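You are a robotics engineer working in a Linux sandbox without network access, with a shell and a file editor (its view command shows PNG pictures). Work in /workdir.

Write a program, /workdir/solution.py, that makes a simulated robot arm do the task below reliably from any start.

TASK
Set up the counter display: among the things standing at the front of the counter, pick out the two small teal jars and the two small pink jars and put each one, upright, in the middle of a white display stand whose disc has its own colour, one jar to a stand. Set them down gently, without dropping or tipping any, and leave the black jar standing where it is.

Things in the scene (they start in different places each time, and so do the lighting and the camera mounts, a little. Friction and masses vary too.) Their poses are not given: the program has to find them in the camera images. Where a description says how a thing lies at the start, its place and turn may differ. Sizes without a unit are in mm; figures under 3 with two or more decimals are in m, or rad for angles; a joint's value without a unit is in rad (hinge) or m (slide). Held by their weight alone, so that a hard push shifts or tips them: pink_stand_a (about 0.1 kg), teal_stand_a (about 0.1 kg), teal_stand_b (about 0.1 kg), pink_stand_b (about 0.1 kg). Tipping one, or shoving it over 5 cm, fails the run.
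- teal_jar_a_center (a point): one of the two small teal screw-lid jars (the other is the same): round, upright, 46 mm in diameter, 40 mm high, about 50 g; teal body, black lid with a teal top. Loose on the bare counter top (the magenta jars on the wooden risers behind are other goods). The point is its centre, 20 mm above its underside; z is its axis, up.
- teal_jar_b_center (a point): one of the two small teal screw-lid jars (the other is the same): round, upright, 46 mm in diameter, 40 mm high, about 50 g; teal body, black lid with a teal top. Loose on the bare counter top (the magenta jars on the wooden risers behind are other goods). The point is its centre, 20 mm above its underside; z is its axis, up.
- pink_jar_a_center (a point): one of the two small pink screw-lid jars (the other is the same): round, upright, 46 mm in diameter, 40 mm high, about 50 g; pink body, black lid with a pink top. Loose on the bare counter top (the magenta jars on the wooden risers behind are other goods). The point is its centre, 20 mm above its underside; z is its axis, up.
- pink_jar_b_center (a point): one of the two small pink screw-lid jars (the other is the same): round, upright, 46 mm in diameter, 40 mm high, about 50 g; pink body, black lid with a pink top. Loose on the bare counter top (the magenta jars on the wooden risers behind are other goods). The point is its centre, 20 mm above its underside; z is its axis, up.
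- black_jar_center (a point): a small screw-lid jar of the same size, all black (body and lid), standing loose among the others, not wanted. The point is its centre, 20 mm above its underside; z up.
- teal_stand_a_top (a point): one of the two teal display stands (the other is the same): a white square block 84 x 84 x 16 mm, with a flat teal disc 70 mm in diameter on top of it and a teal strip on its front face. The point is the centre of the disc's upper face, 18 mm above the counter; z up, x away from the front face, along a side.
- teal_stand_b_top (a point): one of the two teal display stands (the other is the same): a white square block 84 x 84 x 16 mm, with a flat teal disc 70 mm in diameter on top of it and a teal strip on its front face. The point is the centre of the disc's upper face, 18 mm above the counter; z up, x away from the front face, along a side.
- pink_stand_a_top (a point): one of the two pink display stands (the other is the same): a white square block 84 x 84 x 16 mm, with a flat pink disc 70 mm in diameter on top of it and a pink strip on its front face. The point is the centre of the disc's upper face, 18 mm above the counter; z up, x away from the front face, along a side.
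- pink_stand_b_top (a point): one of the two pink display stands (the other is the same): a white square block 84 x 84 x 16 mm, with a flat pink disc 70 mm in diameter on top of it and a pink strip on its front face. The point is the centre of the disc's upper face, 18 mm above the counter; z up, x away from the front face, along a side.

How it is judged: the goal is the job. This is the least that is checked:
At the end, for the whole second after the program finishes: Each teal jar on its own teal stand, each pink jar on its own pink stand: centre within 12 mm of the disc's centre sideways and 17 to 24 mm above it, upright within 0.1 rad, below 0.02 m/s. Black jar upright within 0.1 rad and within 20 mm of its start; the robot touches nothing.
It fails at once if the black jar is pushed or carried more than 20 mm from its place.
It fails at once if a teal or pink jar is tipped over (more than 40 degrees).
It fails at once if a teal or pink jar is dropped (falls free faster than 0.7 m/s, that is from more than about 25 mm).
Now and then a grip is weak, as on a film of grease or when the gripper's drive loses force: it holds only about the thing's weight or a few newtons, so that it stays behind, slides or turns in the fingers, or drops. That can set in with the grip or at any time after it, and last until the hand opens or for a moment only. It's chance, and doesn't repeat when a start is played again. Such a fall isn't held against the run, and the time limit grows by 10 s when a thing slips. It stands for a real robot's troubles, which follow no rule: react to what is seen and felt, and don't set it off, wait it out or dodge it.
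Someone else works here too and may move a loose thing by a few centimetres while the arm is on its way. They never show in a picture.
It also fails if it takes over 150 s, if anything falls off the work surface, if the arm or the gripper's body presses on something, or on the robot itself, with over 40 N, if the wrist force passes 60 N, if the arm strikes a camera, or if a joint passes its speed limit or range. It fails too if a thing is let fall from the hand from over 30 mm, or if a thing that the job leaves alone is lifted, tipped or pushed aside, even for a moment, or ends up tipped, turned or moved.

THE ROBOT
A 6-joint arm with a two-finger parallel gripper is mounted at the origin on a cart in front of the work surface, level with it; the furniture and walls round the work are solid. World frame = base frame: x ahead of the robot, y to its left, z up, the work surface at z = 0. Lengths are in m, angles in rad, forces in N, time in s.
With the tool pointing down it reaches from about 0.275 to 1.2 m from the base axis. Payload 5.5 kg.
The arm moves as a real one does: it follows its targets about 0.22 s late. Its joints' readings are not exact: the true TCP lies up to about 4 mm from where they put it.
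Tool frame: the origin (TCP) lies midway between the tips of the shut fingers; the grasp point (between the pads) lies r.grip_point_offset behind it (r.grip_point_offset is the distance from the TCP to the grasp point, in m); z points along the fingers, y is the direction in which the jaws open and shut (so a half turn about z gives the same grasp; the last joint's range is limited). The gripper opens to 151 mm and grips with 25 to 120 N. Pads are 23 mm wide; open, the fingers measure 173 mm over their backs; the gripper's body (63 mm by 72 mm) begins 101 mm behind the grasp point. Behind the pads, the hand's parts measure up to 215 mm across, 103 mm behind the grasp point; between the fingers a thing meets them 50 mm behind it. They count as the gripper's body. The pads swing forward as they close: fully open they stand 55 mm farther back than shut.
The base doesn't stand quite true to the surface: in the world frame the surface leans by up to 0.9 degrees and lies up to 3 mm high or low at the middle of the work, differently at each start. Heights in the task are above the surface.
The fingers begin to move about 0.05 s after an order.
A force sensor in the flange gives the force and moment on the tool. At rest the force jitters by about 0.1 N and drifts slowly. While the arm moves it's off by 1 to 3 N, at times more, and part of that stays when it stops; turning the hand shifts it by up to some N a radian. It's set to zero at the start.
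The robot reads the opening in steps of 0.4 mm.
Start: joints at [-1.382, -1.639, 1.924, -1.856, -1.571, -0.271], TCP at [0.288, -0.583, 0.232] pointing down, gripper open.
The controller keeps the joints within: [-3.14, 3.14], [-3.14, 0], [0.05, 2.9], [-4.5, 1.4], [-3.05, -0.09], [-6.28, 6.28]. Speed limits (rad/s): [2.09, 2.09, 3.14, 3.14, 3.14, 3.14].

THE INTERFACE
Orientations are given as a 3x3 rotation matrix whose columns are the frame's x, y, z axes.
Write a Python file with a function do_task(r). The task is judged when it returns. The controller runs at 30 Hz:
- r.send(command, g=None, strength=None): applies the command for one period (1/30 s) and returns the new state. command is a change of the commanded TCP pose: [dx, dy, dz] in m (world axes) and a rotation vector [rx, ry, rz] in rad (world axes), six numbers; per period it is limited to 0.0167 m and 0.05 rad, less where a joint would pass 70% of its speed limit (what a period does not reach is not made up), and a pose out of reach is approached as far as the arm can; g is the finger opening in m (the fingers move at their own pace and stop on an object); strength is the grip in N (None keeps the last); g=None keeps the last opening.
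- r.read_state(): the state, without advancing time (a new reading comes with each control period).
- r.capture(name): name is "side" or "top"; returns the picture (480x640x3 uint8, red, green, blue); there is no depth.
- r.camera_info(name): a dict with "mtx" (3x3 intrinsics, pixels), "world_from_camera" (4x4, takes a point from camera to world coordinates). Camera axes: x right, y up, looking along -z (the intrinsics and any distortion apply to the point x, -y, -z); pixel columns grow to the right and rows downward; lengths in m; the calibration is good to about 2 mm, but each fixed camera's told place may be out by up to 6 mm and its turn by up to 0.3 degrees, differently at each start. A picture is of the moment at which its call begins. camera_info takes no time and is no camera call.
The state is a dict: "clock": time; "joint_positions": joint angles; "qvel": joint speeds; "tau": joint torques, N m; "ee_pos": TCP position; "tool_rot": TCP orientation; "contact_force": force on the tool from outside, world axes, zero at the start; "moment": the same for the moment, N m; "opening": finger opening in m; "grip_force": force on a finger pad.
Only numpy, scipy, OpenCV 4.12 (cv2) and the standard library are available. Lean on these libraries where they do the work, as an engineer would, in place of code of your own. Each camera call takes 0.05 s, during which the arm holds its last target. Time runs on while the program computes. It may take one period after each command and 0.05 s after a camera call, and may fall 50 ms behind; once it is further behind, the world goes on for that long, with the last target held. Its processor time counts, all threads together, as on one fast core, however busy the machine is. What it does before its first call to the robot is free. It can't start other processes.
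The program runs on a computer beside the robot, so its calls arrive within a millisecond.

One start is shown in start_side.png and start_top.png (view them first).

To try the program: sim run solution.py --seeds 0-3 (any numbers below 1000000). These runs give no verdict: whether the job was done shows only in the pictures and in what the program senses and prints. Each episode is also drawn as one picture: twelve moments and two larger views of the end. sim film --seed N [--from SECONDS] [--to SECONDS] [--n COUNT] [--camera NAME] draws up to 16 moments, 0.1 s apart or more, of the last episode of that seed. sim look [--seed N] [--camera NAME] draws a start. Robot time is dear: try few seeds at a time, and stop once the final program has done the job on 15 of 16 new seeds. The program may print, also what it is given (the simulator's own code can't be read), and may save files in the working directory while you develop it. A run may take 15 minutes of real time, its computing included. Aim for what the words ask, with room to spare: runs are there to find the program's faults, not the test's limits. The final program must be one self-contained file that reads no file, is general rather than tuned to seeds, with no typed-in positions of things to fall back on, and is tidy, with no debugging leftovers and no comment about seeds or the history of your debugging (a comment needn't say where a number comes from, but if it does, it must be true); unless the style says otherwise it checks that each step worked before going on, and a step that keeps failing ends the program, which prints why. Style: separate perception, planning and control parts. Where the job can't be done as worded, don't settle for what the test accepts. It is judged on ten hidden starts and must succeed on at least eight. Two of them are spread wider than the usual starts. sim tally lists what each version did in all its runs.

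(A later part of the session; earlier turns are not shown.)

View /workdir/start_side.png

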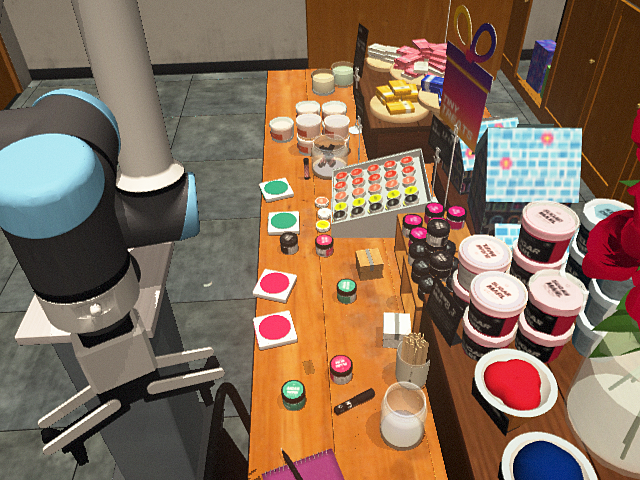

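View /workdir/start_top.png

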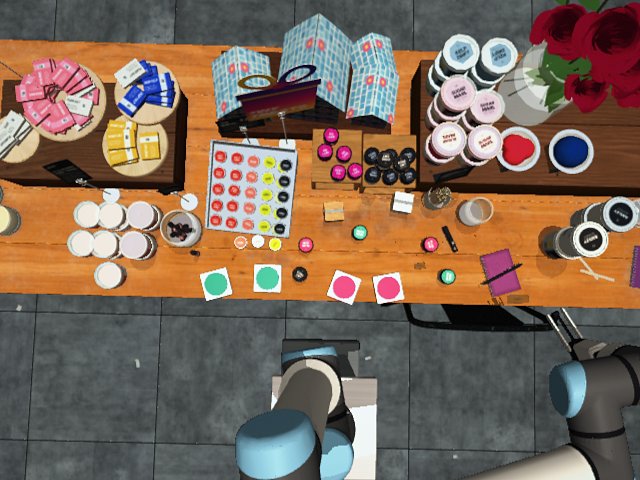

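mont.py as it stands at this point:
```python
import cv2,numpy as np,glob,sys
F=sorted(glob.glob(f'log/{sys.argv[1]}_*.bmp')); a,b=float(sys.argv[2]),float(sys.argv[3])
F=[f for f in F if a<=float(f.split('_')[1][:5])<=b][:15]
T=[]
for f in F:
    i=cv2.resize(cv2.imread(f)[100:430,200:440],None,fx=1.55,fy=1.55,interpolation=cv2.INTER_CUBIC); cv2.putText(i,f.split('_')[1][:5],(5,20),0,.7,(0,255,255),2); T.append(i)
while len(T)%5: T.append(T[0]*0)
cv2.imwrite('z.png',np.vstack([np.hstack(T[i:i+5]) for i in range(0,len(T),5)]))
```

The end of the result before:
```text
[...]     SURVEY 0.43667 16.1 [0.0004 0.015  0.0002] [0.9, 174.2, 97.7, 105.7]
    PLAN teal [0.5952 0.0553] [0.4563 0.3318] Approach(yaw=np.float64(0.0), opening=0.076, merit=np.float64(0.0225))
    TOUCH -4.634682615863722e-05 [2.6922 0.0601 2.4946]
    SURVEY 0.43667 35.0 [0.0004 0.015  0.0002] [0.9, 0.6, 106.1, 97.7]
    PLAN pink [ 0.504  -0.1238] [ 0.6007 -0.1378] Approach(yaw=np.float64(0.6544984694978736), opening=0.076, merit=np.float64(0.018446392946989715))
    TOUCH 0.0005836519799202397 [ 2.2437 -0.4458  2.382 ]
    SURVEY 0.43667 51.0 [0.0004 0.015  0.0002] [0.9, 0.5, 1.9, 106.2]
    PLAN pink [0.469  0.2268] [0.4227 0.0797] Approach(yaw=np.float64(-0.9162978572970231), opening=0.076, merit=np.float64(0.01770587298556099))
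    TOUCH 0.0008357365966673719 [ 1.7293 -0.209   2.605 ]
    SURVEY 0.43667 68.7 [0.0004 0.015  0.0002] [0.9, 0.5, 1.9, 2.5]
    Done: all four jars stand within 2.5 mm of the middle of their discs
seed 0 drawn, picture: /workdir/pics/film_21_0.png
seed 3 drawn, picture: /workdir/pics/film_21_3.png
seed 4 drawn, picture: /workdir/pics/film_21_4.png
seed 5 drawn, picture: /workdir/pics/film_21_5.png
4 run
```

```bash
cd /workdir; awk '/SURVEY 0.43788 23.5/,/SURVEY 0.43788 48.6/' out.txt; awk '/SURVEY 0.43788 63.4/,/Done/' out.txt;  awk '/SURVEY 0.47536 31.1/,/SURVEY 0.47536 45.1/' out.txt; awk '$1>36.5 && $1<41.4 && NR%2==0' log/0.47536.txt; python3 mont.py 0.43788 68 85
```

View /workdir/z.png

```text
    SURVEY 0.43788 23.5 [ 0.0089 -0.005  -0.0046] [81.4, 231.5, 0.1, 206.3]
    PLAN teal [0.433  0.4231] [ 0.4532 -0.1621] Approach(yaw=np.float64(-1.0471975511965976), opening=0.076, merit=np.float64(0.020405604897606802))
    CHECK 27.6 [ 0.0011 -0.0003]
    CHECK 28.8 [ 0.0016 -0.0002]
    CHECK 30.3 [ 0.0015 -0.0001]
    GRIP 0.044178 41.411506690783426 [ 0.1105 -3.1057  3.53  ]
    HELD 30.8 [ 0.0042 -0.0047] 41.4
    HELD 31.6 [ 0.0041 -0.0062] 41.0
    CARRY 0.08299999999999999 0.0
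    STAND [ 0.0008 -0.0011]
    HELD 35.8 [-0.0004  0.0046] 41.0
    TOUCH -0.004681541839892302 [ 0.6436 -1.2106  1.0485]
    STAND [ 0.0008 -0.0009]
    HELD 41.2 [-0.0004  0.0003] 41.2
    TOUCH -0.004721562120406381 [ 0.3397 -1.3948  1.7574]
    STAND [ 0.0007 -0.0008]
    HELD 44.5 [-0.0005  0.0004] 41.2
    SURVEY 0.43788 48.6 [ 0.0089 -0.005  -0.0046] [1.1, 81.4, 0.2, 206.4]
    SURVEY 0.43788 63.4 [ 0.0089 -0.005  -0.0046] [1.3, 0.2, 0.2, 206.1]
    PLAN pink [ 0.6517 -0.1057] [0.4248 0.1917] Approach(yaw=np.float64(0.5235987755982988), opening=0.062, merit=np.float64(0.010522461567243367))
    CHECK 66.2 [-0.0003  0.0003]
    CHECK 67.4 [-0.0002  0.0001]
    CHECK 69.0 [-0.0002  0.0002]
    GRIP 0.044178 41.624787058453876 [ 0.3615 -1.2743  5.117 ]
    HELD 69.4 [-0.0037 -0.0016] 41.6
    HELD 70.2 [-0.0041 -0.0027] 41.0
    CARRY 0.13400000000000004 0.0
    STAND [ 0.0014 -0.0014]
    HELD 73.8 [-0.0004 -0.0076] 41.0
    TOUCH 0.001885122592532408 [ 0.4357 -0.2059  2.8617]
    STAND [ 0.0012 -0.0016]
    HELD 77.2 [-0.0007 -0.0041] 41.3
    TOUCH 0.004886917087667957 [ 0.3473 -0.8665  1.7604]
    STAND [ 0.0013 -0.0018]
    HELD 79.3 [-0.0005 -0.0038] 41.3
    SURVEY 0.43788 84.5 [ 0.0089 -0.005  -0.0046] [1.1, 0.2, 0.1, 1.5]
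    Done: all four jars stand within 1.5 mm of the middle of their discs
    SURVEY 0.47536 31.1 [-0.0045  0.003   0.0023] [104.3, 95.4, 0.7, 1.3]
    PLAN teal [ 0.4226 -0.1385] [0.4483 0.0422] Approach(yaw=np.float64(-0.9162978572970231), opening=0.076, merit=np.float64(0.020667404285405953))
    CHECK 33.7 [0.0001 0.0001]
    CHECK 34.9 [0.0001 0.0003]
    CHECK 36.4 [0.0001 0.0002]
    GRIP 0.044576000000000005 41.320597696594064 [1.0369 6.3111 4.9218]
    HELD 36.9 [-0.0032  0.0043] 41.3
    HELD 37.7 [-0.0029  0.0037] 7.6
    41.2 s: the grip is weak
    SURVEY 0.47536 45.1 [-0.0045  0.003   0.0023] [95.5, 106.9, 0.7, 1.3]
36.5667 0.4226 -0.1385 0.0076 0.4226 -0.1385 0.0077 1.5783 6.6959 -0.0187 0.0645 0.0000
36.6333 0.4226 -0.1385 0.0076 0.4226 -0.1385 0.0076 1.2873 6.4654 0.2147 0.0537 0.0000
36.7000 0.4226 -0.1385 0.0076 0.4227 -0.1387 0.0077 1.1499 7.2357 12.9297 0.0446 39.4527
36.7667 0.4226 -0.1385 0.0076 0.4230 -0.1388 0.0079 1.5020 6.3111 4.8543 0.0446 41.3169
36.8333 0.4226 -0.1385 0.0076 0.4230 -0.1388 0.0079 1.0369 6.3111 4.9218 0.0446 41.3206
36.9500 0.4226 -0.1385 0.0086 0.4228 -0.1387 0.0078 0.9669 6.5716 -0.5575 0.0454 13.8170
37.0167 0.4226 -0.1385 0.0109 0.4226 -0.1385 0.0078 1.1931 6.7042 -0.9834 0.0454 7.9615
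37.0833 0.4226 -0.1385 0.0146 0.4225 -0.1385 0.0084 1.2831 6.9145 -1.9283 0.0454 7.6466
37.1500 0.4226 -0.1385 0.0182 0.4225 -0.1385 0.0098 1.3855 6.5627 -1.6256 0.0454 7.6059
37.2167 0.4226 -0.1385 0.0206 0.4225 -0.1385 0.0121 0.4058 7.1065 -1.0814 0.0454 7.5979
37.2833 0.4226 -0.1385 0.0216 0.4226 -0.1385 0.0147 0.0343 7.2693 -0.6933 0.0454 7.5952
37.3500 0.4226 -0.1385 0.0216 0.4226 -0.1386 0.0171 0.9310 6.8641 -1.0823 0.0454 7.5947
37.4167 0.4226 -0.1385 0.0216 0.4227 -0.1386 0.0188 1.2296 7.2782 -0.4675 0.0454 7.5949
37.4833 0.4226 -0.1385 0.0216 0.4227 -0.1386 0.0199 1.3941 6.5622 -0.8135 0.0454 7.5950
37.5500 0.4226 -0.1385 0.0216 0.4227 -0.1386 0.0206 1.2508 6.7399 -0.8419 0.0454 7.5951
37.6167 0.4226 -0.1385 0.0216 0.4226 -0.1385 0.0210 1.2491 6.7533 -0.7359 0.0454 7.5953
37.7333 0.4226 -0.1385 0.0216 0.4226 -0.1385 0.0214 1.2257 7.1312 -0.7836 0.0454 7.5954
37.8000 0.4226 -0.1385 0.0216 0.4226 -0.1385 0.0214 1.1321 6.8330 -1.0179 0.0454 7.5952
37.8667 0.4226 -0.1385 0.0216 0.4226 -0.1385 0.0215 1.5495 6.4982 -1.6869 0.0454 7.5956
37.9333 0.4226 -0.1385 0.0216 0.4226 -0.1385 0.0215 1.2169 6.4579 -1.5357 0.0454 7.5955
38.0000 0.4226 -0.1385 0.0216 0.4226 -0.1385 0.0215 1.1495 6.3594 -1.3252 0.0454 7.5956
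38.0667 0.4226 -0.1385 0.0216 0.4226 -0.1385 0.0215 1.2699 6.3941 -1.4796 0.0454 7.5956
38.1333 0.4226 -0.1385 0.0216 0.4226 -0.1385 0.0215 1.1896 6.2866 -1.3212 0.0454 7.5956
38.2000 0.4226 -0.1385 0.0216 0.4226 -0.1385 0.0216 1.2657 6.6654 -1.1155 0.0454 7.5954
38.2667 0.4226 -0.1385 0.0216 0.4226 -0.1385 0.0215 1.0591 6.3125 -1.2426 0.0454 7.5955
38.3333 0.4226 -0.1385 0.0213 0.4226 -0.1385 0.0215 1.2079 6.3831 -1.3059 0.0454 7.5953
38.4000 0.4226 -0.1385 0.0207 0.4226 -0.1385 0.0215 1.1663 6.4805 -1.5580 0.0454 7.5954
38.4667 0.4226 -0.1385 0.0201 0.4226 -0.1385 0.0213 1.2584 6.5189 -0.9164 0.0454 7.5952
38.5333 0.4226 -0.1385 0.0195 0.4226 -0.1385 0.0210 0.9313 6.4181 -0.8150 0.0454 7.5952
38.6000 0.4226 -0.1385 0.0189 0.4226 -0.1385 0.0206 1.4221 6.5951 -0.8470 0.0454 7.5954
38.6667 0.4226 -0.1385 0.0183 0.4226 -0.1385 0.0200 1.2737 6.4971 -0.5977 0.0454 7.5957
38.7333 0.4226 -0.1385 0.0177 0.4226 -0.1385 0.0195 1.3706 7.0351 -1.1945 0.0454 7.5959
38.8000 0.4226 -0.1385 0.0171 0.4226 -0.1385 0.0189 0.3932 6.7255 -1.3190 0.0454 7.5958
38.8667 0.4226 -0.1385 0.0165 0.4226 -0.1385 0.0184 0.0101 6.9980 -1.3321 0.0454 7.5955
38.9333 0.4226 -0.1385 0.0159 0.4226 -0.1385 0.0178 0.7275 6.6233 -1.3378 0.0454 7.5954
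39.0000 0.4226 -0.1385 0.0153 0.4226 -0.1385 0.0172 0.4393 6.3875 -0.7782 0.0454 7.5958
39.0667 0.4226 -0.1385 0.0147 0.4226 -0.1385 0.0166 1.0728 6.8775 -0.6050 0.0454 7.5954
39.1333 0.4226 -0.1385 0.0141 0.4226 -0.1385 0.0160 1.1017 7.1055 -0.2221 0.0454 7.5954
39.2000 0.4226 -0.1385 0.0135 0.4226 -0.1385 0.0154 1.1269 6.8421 -0.0359 0.0454 7.5951
39.2667 0.4226 -0.1385 0.0129 0.4226 -0.1385 0.0148 0.9501 6.9400 -0.1963 0.0454 7.5959
39.3333 0.4226 -0.1385 0.0123 0.4226 -0.1385 0.0142 0.9445 6.3568 -0.5393 0.0454 7.5958
39.4000 0.4226 -0.1385 0.0117 0.4226 -0.1385 0.0136 0.8704 6.7456 -0.0422 0.0454 7.5956
39.4667 0.4226 -0.1385 0.0111 0.4226 -0.1385 0.0130 0.8107 7.2057 -0.6398 0.0454 7.5954
39.5333 0.4226 -0.1385 0.0105 0.4226 -0.1385 0.0124 0.8984 6.9437 -0.6752 0.0454 7.5957
39.6000 0.4226 -0.1385 0.0099 0.4226 -0.1385 0.0118 1.3470 6.7702 -1.1674 0.0454 7.5955
39.6667 0.4226 -0.1385 0.0093 0.4226 -0.1385 0.0112 0.8957 7.0523 -0.3835 0.0454 7.5960
39.7333 0.4226 -0.1385 0.0087 0.4226 -0.1385 0.0106 1.3145 6.9924 -0.4298 0.0454 7.5964
39.8000 0.4226 -0.1385 0.0081 0.4226 -0.1385 0.0100 0.5548 6.9374 -0.6670 0.0454 7.5961
39.8667 0.4226 -0.1385 0.0075 0.4226 -0.1385 0.0094 0.9489 6.8973 -0.6071 0.0454 7.5962
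39.9333 0.4226 -0.1385 0.0069 0.4226 -0.1385 0.0088 0.8549 7.0956 -0.3691 0.0454 7.5963
40.0000 0.4226 -0.1385 0.0063 0.4226 -0.1385 0.0082 0.6504 7.1101 -0.2893 0.0454 7.5959
40.0667 0.4226 -0.1385 0.0057 0.4226 -0.1385 0.0076 0.3608 7.3241 1.0436 0.0454 7.7575
40.1333 0.4226 -0.1385 0.0051 0.4227 -0.1386 0.0070 0.8651 6.9806 0.7810 0.0454 7.8816
40.2000 0.4226 -0.1385 0.0045 0.4227 -0.1386 0.0064 0.8311 6.8849 1.4041 0.0454 7.6325
40.2667 0.4226 -0.1385 0.0039 0.4227 -0.1386 0.0058 1.1729 6.9070 0.9342 0.0454 7.6053
40.3333 0.4226 -0.1385 0.0033 0.4227 -0.1386 0.0052 1.0255 6.3851 1.3779 0.0454 7.5972
40.4000 0.4226 -0.1385 0.0027 0.4227 -0.1386 0.0046 1.1228 6.9369 0.4855 0.0454 7.5962
40.4667 0.4226 -0.1385 0.0021 0.4227 -0.1386 0.0040 0.6451 5.9863 0.7925 0.0454 7.5948
40.5333 0.4226 -0.1385 0.0039 0.4232 -0.1390 0.0039 -0.8553 8.0464 17.6054 0.0446 40.3717
40.6000 0.4226 -0.1385 0.0039 0.4235 -0.1392 0.0040 -0.8807 8.3070 18.1708 0.0446 40.4560
40.6667 0.4226 -0.1385 0.0039 0.4234 -0.1392 0.0040 3.0738 5.5479 8.2030 0.0446 39.7359
40.7333 0.4226 -0.1385 0.0039 0.4233 -0.1391 0.0041 2.3792 5.4069 5.6055 0.0446 39.9821
40.8000 0.4226 -0.1385 0.0039 0.4231 -0.1390 0.0041 2.0930 5.6602 4.7757 0.0446 40.1620
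40.8667 0.4226 -0.1385 0.0039 0.4230 -0.1389 0.0041 2.1248 5.4364 3.9076 0.0446 40.2737
40.9333 0.4226 -0.1385 0.0039 0.4228 -0.1387 0.0039 1.7428 6.6626 0.0489 0.0509 0.0000
41.0000 0.4226 -0.1385 0.0039 0.4227 -0.1386 0.0039 1.2512 6.7614 0.4488 0.0613 0.0000
41.0667 0.4226 -0.1385 0.0039 0.4226 -0.1385 0.0039 1.8007 6.7068 0.2850 0.0641 0.0000
41.1333 0.4226 -0.1385 0.0039 0.4226 -0.1385 0.0039 1.7577 6.4859 0.1934 0.0641 0.0000
41.2000 0.4226 -0.1385 0.0047 0.4226 -0.1385 0.0039 1.3789 6.8087 0.4305 0.0641 0.0000
41.2667 0.4226 -0.1385 0.0091 0.4226 -0.1385 0.0040 1.7673 6.3799 -0.0042 0.0641 0.0000
41.3333 0.4226 -0.1385 0.0169 0.4225 -0.1385 0.0050 1.7431 6.7655 -0.6434 0.0641 0.0000
```

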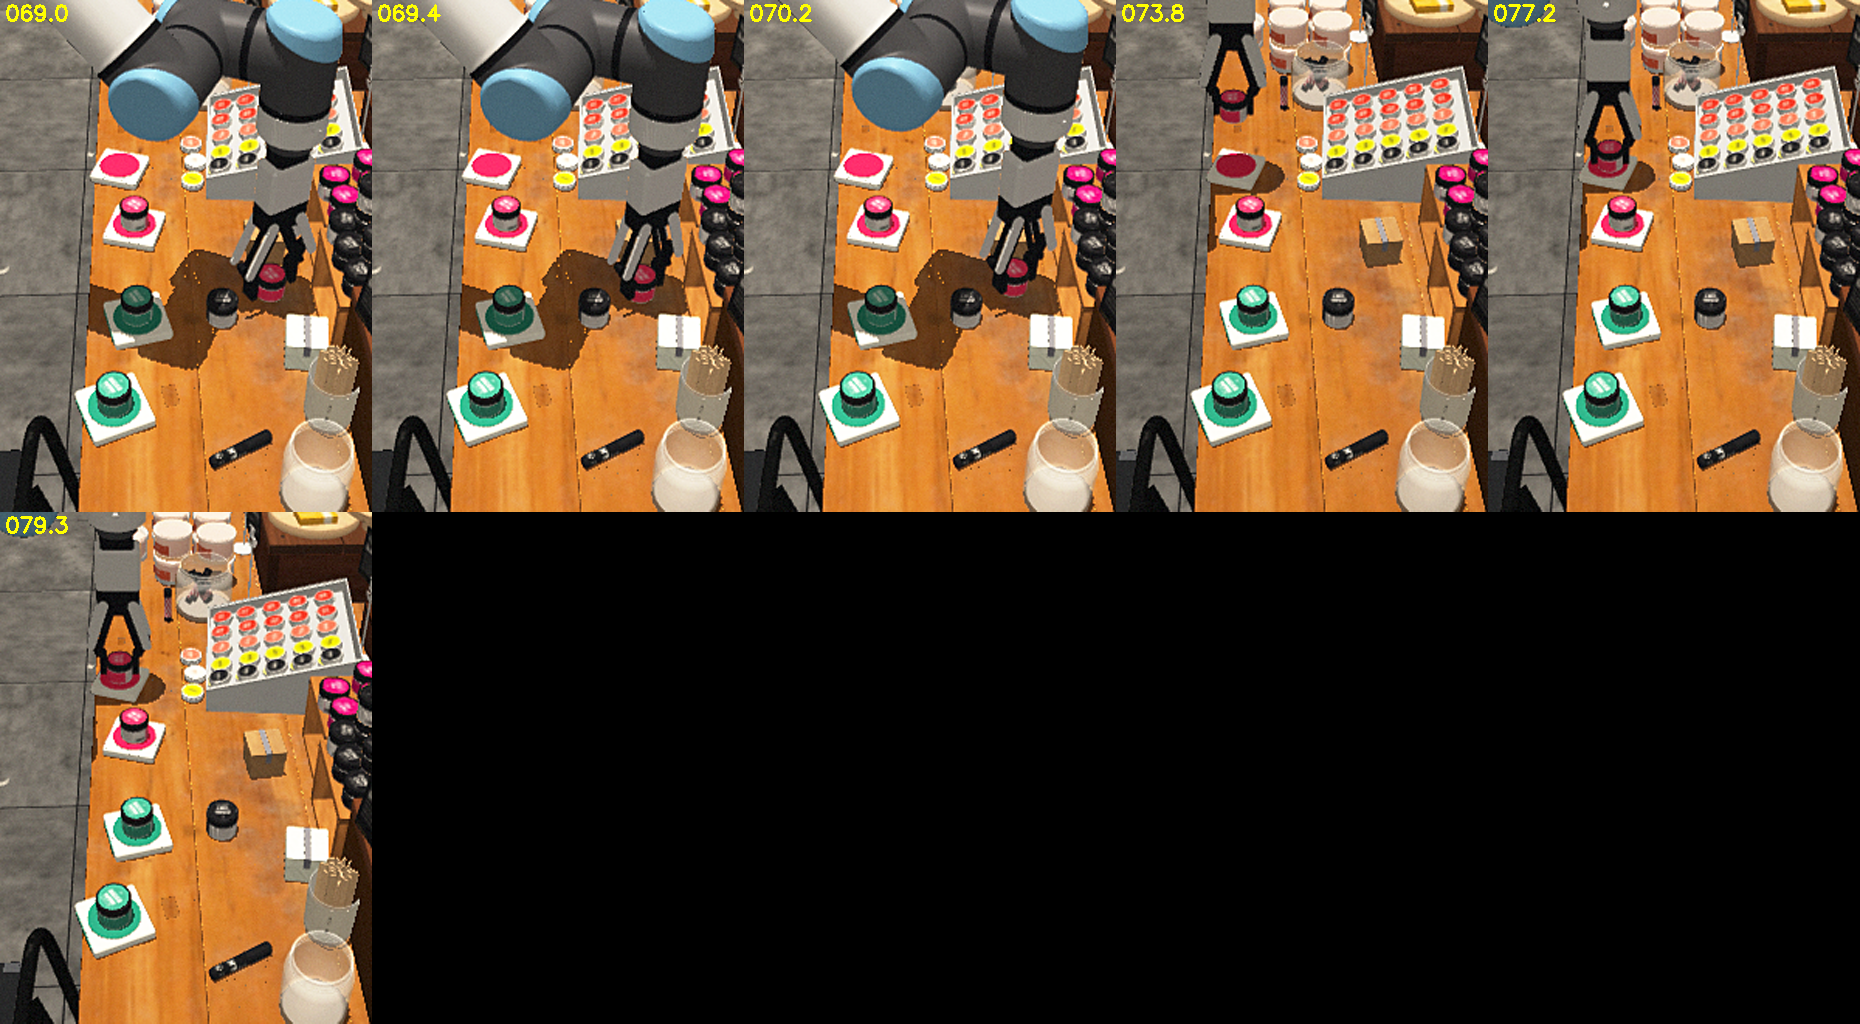

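```bash
cd /workdir; awk '$1>76.6 && $1<79.8' log/0.43788.txt
```

```text
76.6083 0.4304 0.1931 0.0251 0.4303 0.1931 0.0270 0.3926 -0.0663 -0.8569 0.0442 41.0137
76.6417 0.4304 0.1931 0.0248 0.4303 0.1931 0.0267 0.3444 -0.3926 -1.0555 0.0442 41.0142
76.6750 0.4304 0.1931 0.0245 0.4303 0.1931 0.0264 0.3602 -0.6643 -0.9204 0.0442 41.0139
76.7083 0.4304 0.1931 0.0242 0.4303 0.1931 0.0261 0.7055 -0.8351 -0.6890 0.0442 41.0138
76.7417 0.4304 0.1931 0.0239 0.4303 0.1931 0.0258 -0.3129 -1.4510 2.6620 0.0442 41.3735
76.7750 0.4304 0.1931 0.0236 0.4305 0.1931 0.0256 -0.8122 -1.1082 8.0966 0.0442 41.9175
76.8083 0.4304 0.1931 0.0256 0.4308 0.1931 0.0255 -0.9926 -1.3206 11.8850 0.0442 42.2955
76.8417 0.4304 0.1931 0.0256 0.4311 0.1931 0.0255 -1.4742 -1.5660 13.3091 0.0442 42.4842
76.8750 0.4304 0.1931 0.0256 0.4312 0.1932 0.0255 -1.3187 -0.6064 10.6109 0.0442 42.3479
76.9083 0.4304 0.1931 0.0256 0.4312 0.1932 0.0256 -0.0845 -0.5842 7.8017 0.0442 41.9407
76.9417 0.4304 0.1931 0.0256 0.4311 0.1932 0.0256 1.3607 -0.2972 5.7902 0.0442 41.6463
76.9750 0.4304 0.1931 0.0256 0.4310 0.1932 0.0257 1.4827 -0.4012 4.5396 0.0442 41.5483
77.0083 0.4304 0.1931 0.0256 0.4310 0.1932 0.0257 1.1813 -0.4110 3.7848 0.0442 41.4752
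77.0417 0.4304 0.1931 0.0256 0.4309 0.1932 0.0257 0.7330 -0.7660 3.4321 0.0442 41.4174
77.0750 0.4304 0.1931 0.0256 0.4308 0.1932 0.0257 0.8326 -1.0071 3.0272 0.0442 41.3721
77.1083 0.4304 0.1931 0.0256 0.4308 0.1932 0.0257 0.4357 -0.2059 2.8617 0.0442 41.3371
77.1917 0.4304 0.1931 0.0258 0.4307 0.1931 0.0258 0.9716 -0.6776 2.2295 0.0442 41.2827
77.2250 0.4304 0.1931 0.0262 0.4307 0.1931 0.0258 0.9254 -0.4988 1.8245 0.0442 41.2614
77.2583 0.4304 0.1931 0.0269 0.4306 0.1931 0.0258 1.0228 -0.8070 1.6162 0.0442 41.2053
77.2917 0.4304 0.1931 0.0277 0.4305 0.1931 0.0259 1.5111 -0.7549 0.0707 0.0442 40.7614
77.3250 0.4304 0.1931 0.0285 0.4304 0.1931 0.0260 0.5294 -0.9744 -1.4772 0.0442 40.6504
77.3583 0.4304 0.1931 0.0294 0.4303 0.1931 0.0261 0.6537 -1.2324 -1.3777 0.0450 20.9026
77.3917 0.4304 0.1931 0.0300 0.4302 0.1931 0.0265 0.3121 -0.7104 -1.1164 0.0454 7.0925
77.4250 0.4304 0.1931 0.0304 0.4302 0.1931 0.0269 -0.0328 -1.1334 -1.1554 0.0454 4.5336
77.4583 0.4304 0.1931 0.0306 0.4302 0.1931 0.0274 0.6806 -1.3477 -0.3353 0.0454 4.3398
77.4917 0.4304 0.1931 0.0306 0.4303 0.1931 0.0280 0.4166 -0.8172 -1.0056 0.0454 4.0765
77.5250 0.4304 0.1931 0.0306 0.4303 0.1931 0.0284 0.2159 -1.3586 -1.3862 0.0454 4.0192
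77.5583 0.4304 0.1931 0.0306 0.4305 0.1931 0.0290 0.3275 -2.0227 -1.1919 0.0438 41.0638
77.5917 0.4304 0.1931 0.0306 0.4304 0.1931 0.0293 -0.1911 -1.6883 -1.4177 0.0438 41.0631
77.6250 0.4304 0.1931 0.0306 0.4304 0.1931 0.0296 -0.3413 -1.8234 -1.0875 0.0438 41.0633
77.6583 0.4304 0.1931 0.0306 0.4303 0.1931 0.0298 0.2785 -2.1308 -1.2748 0.0438 41.0627
77.6917 0.4304 0.1931 0.0306 0.4303 0.1931 0.0300 -0.0327 -1.7684 -1.6260 0.0438 41.0625
77.7250 0.4304 0.1931 0.0306 0.4303 0.1931 0.0301 -0.1015 -1.5270 -1.4428 0.0438 41.0621
77.7583 0.4304 0.1931 0.0306 0.4303 0.1931 0.0302 -0.0221 -1.4267 -1.5703 0.0438 41.0631
77.7917 0.4302 0.1931 0.0306 0.4303 0.1931 0.0303 -0.0078 -1.3317 -1.6830 0.0438 41.0634
77.8250 0.4299 0.1932 0.0306 0.4303 0.1931 0.0304 0.2814 -1.6597 -1.6422 0.0438 41.0635
77.8583 0.4294 0.1934 0.0306 0.4303 0.1931 0.0304 0.2443 -1.4209 -1.7995 0.0438 41.0631
77.8917 0.4287 0.1935 0.0306 0.4302 0.1931 0.0305 0.1318 -1.4988 -1.6938 0.0438 41.0630
77.9250 0.4280 0.1937 0.0306 0.4301 0.1932 0.0305 -0.2695 -1.1960 -1.4446 0.0438 41.0625
77.9583 0.4274 0.1939 0.0306 0.4299 0.1932 0.0305 0.1340 -1.7751 -1.7154 0.0438 41.0629
77.9917 0.4269 0.1940 0.0306 0.4296 0.1933 0.0305 0.4368 -1.0832 -1.7008 0.0438 41.0619
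78.0250 0.4265 0.1941 0.0306 0.4292 0.1934 0.0306 0.1719 -1.3948 -1.8769 0.0438 41.0625
78.0583 0.4264 0.1941 0.0306 0.4288 0.1935 0.0306 0.5199 -1.0517 -1.7805 0.0438 41.0631
78.0917 0.4264 0.1941 0.0306 0.4284 0.1936 0.0306 0.8372 -1.1609 -1.5127 0.0438 41.0625
78.1250 0.4264 0.1941 0.0306 0.4280 0.1937 0.0306 0.1954 -0.9332 -1.8197 0.0438 41.0625
78.1583 0.4264 0.1941 0.0306 0.4277 0.1938 0.0306 0.1800 -1.0171 -1.2521 0.0438 41.0628
78.1917 0.4264 0.1941 0.0306 0.4274 0.1939 0.0306 0.3562 -0.9316 -1.1018 0.0438 41.0626
78.2250 0.4264 0.1941 0.0306 0.4271 0.1939 0.0306 0.4480 -0.9204 -1.3292 0.0438 41.0626
78.2583 0.4264 0.1941 0.0306 0.4269 0.1940 0.0306 0.7491 -1.1944 -1.7836 0.0438 41.0622
78.2917 0.4264 0.1941 0.0306 0.4268 0.1940 0.0306 0.2020 -1.5804 -0.8444 0.0438 41.0629
78.3250 0.4264 0.1941 0.0306 0.4267 0.1941 0.0306 0.8112 -1.2091 -1.0346 0.0438 41.0625
78.3583 0.4264 0.1941 0.0306 0.4266 0.1941 0.0306 0.9172 -1.1418 -1.1283 0.0438 41.0625
78.3917 0.4264 0.1941 0.0306 0.4265 0.1941 0.0306 0.7139 -1.2708 -0.9614 0.0438 41.0625
78.4250 0.4264 0.1941 0.0306 0.4265 0.1941 0.0306 0.4408 -1.4044 -1.1375 0.0438 41.0628
78.4583 0.4264 0.1941 0.0306 0.4264 0.1941 0.0306 0.3220 -1.1525 -1.1675 0.0438 41.0634
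78.4917 0.4264 0.1941 0.0303 0.4264 0.1941 0.0306 0.6053 -1.2176 -1.2416 0.0438 41.0622
78.5250 0.4264 0.1941 0.0300 0.4264 0.1941 0.0306 0.7447 -1.2342 -1.6288 0.0438 41.0622
78.5583 0.4264 0.1941 0.0297 0.4264 0.1942 0.0305 0.5401 -1.3841 -1.2278 0.0438 41.0625
78.5917 0.4264 0.1941 0.0294 0.4264 0.1941 0.0305 0.6351 -1.1216 -1.2279 0.0438 41.0623
78.6250 0.4264 0.1941 0.0291 0.4264 0.1942 0.0304 0.8170 -1.4317 -1.0196 0.0438 41.0625
78.6583 0.4264 0.1941 0.0288 0.4263 0.1942 0.0302 0.6471 -1.2420 -1.0583 0.0438 41.0627
78.6917 0.4264 0.1941 0.0285 0.4264 0.1942 0.0300 0.3842 -1.3627 -1.1856 0.0438 41.0623
78.7250 0.4264 0.1941 0.0282 0.4263 0.1942 0.0298 0.3903 -1.7427 -1.0149 0.0438 41.0628
78.7583 0.4264 0.1941 0.0279 0.4263 0.1942 0.0296 0.3407 -1.4797 -0.7695 0.0438 41.0626
78.7917 0.4264 0.1941 0.0276 0.4263 0.1942 0.0293 0.0963 -1.2914 -0.6045 0.0438 41.0624
78.8250 0.4264 0.1941 0.0273 0.4263 0.1942 0.0291 -0.1948 -1.2711 -1.5161 0.0438 41.0624
78.8583 0.4264 0.1941 0.0270 0.4263 0.1942 0.0288 -0.1825 -0.9996 -1.2748 0.0438 41.0605
78.8917 0.4264 0.1941 0.0267 0.4264 0.1942 0.0286 -1.5680 -1.6785 6.4063 0.0438 41.8646
78.9250 0.4264 0.1941 0.0286 0.4267 0.1942 0.0286 -1.8395 -1.3414 9.4835 0.0438 42.1373
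78.9583 0.4264 0.1941 0.0286 0.4270 0.1942 0.0285 -1.6326 -1.3264 11.3587 0.0442 42.3176
78.9917 0.4264 0.1941 0.0286 0.4271 0.1942 0.0286 -1.3550 -0.8238 9.4182 0.0438 42.2345
79.0250 0.4264 0.1941 0.0286 0.4271 0.1942 0.0286 -0.6969 -1.3196 7.1096 0.0438 41.8545
79.0583 0.4264 0.1941 0.0286 0.4271 0.1942 0.0287 0.8857 -0.9280 4.5810 0.0438 41.5729
79.0917 0.4264 0.1941 0.0286 0.4270 0.1942 0.0287 0.7607 -0.8204 3.5459 0.0438 41.4970
79.1250 0.4264 0.1941 0.0286 0.4269 0.1942 0.0287 0.3989 -0.8707 3.2953 0.0438 41.4412
79.1583 0.4264 0.1941 0.0286 0.4268 0.1942 0.0287 0.1823 -0.9977 2.3334 0.0438 41.3923
79.1917 0.4264 0.1941 0.0286 0.4268 0.1942 0.0287 0.1690 -0.6111 1.6847 0.0438 41.3548
79.2250 0.4264 0.1941 0.0286 0.4267 0.1942 0.0287 0.3473 -0.8665 1.7604 0.0438 41.3262
79.3083 0.4264 0.1941 0.0286 0.4266 0.1942 0.0287 0.5653 -0.6047 1.5518 0.0438 41.2792
79.3417 0.4264 0.1941 0.0286 0.4266 0.1942 0.0287 0.3986 -1.0353 -0.5900 0.0454 7.9713
79.3750 0.4264 0.1941 0.0286 0.4265 0.1942 0.0286 0.1094 -0.5665 0.1328 0.0501 0.0000
79.4083 0.4264 0.1941 0.0286 0.4264 0.1942 0.0286 0.0640 -0.5311 0.1444 0.0557 0.0000
79.4417 0.4264 0.1941 0.0286 0.4264 0.1942 0.0286 0.5201 -0.5101 0.0900 0.0609 0.0000
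79.4750 0.4264 0.1941 0.0286 0.4264 0.1942 0.0286 0.1490 -0.4756 -0.1110 0.0637 0.0000
79.5083 0.4264 0.1941 0.0286 0.4264 0.1942 0.0286 0.1620 -0.4028 -0.3274 0.0641 0.0000
79.5417 0.4264 0.1941 0.0286 0.4264 0.1942 0.0286 0.3318 -0.4345 -0.0366 0.0641 0.0000
79.5750 0.4264 0.1941 0.0286 0.4264 0.1942 0.0286 0.1614 -0.0801 -0.1831 0.0641 0.0000
79.6083 0.4264 0.1941 0.0286 0.4264 0.1942 0.0286 0.1418 -0.6016 -0.0599 0.0641 0.0000
79.6417 0.4264 0.1941 0.0295 0.4264 0.1942 0.0286 0.3599 -0.3045 -0.0902 0.0641 0.0000
79.6750 0.4264 0.1941 0.0312 0.4263 0.1942 0.0286 0.4238 -0.6921 -0.0023 0.0641 0.0000
79.7083 0.4264 0.1941 0.0337 0.4263 0.1942 0.0287 0.3504 -0.0816 -0.3513 0.0641 0.0000
79.7417 0.4264 0.1941 0.0371 0.4263 0.1942 0.0291 0.9385 -0.7427 -0.6024 0.0641 0.0000
79.7750 0.4264 0.1941 0.0414 0.4262 0.1941 0.0297 1.0570 -0.5711 -1.4248 0.0641 0.0000
```

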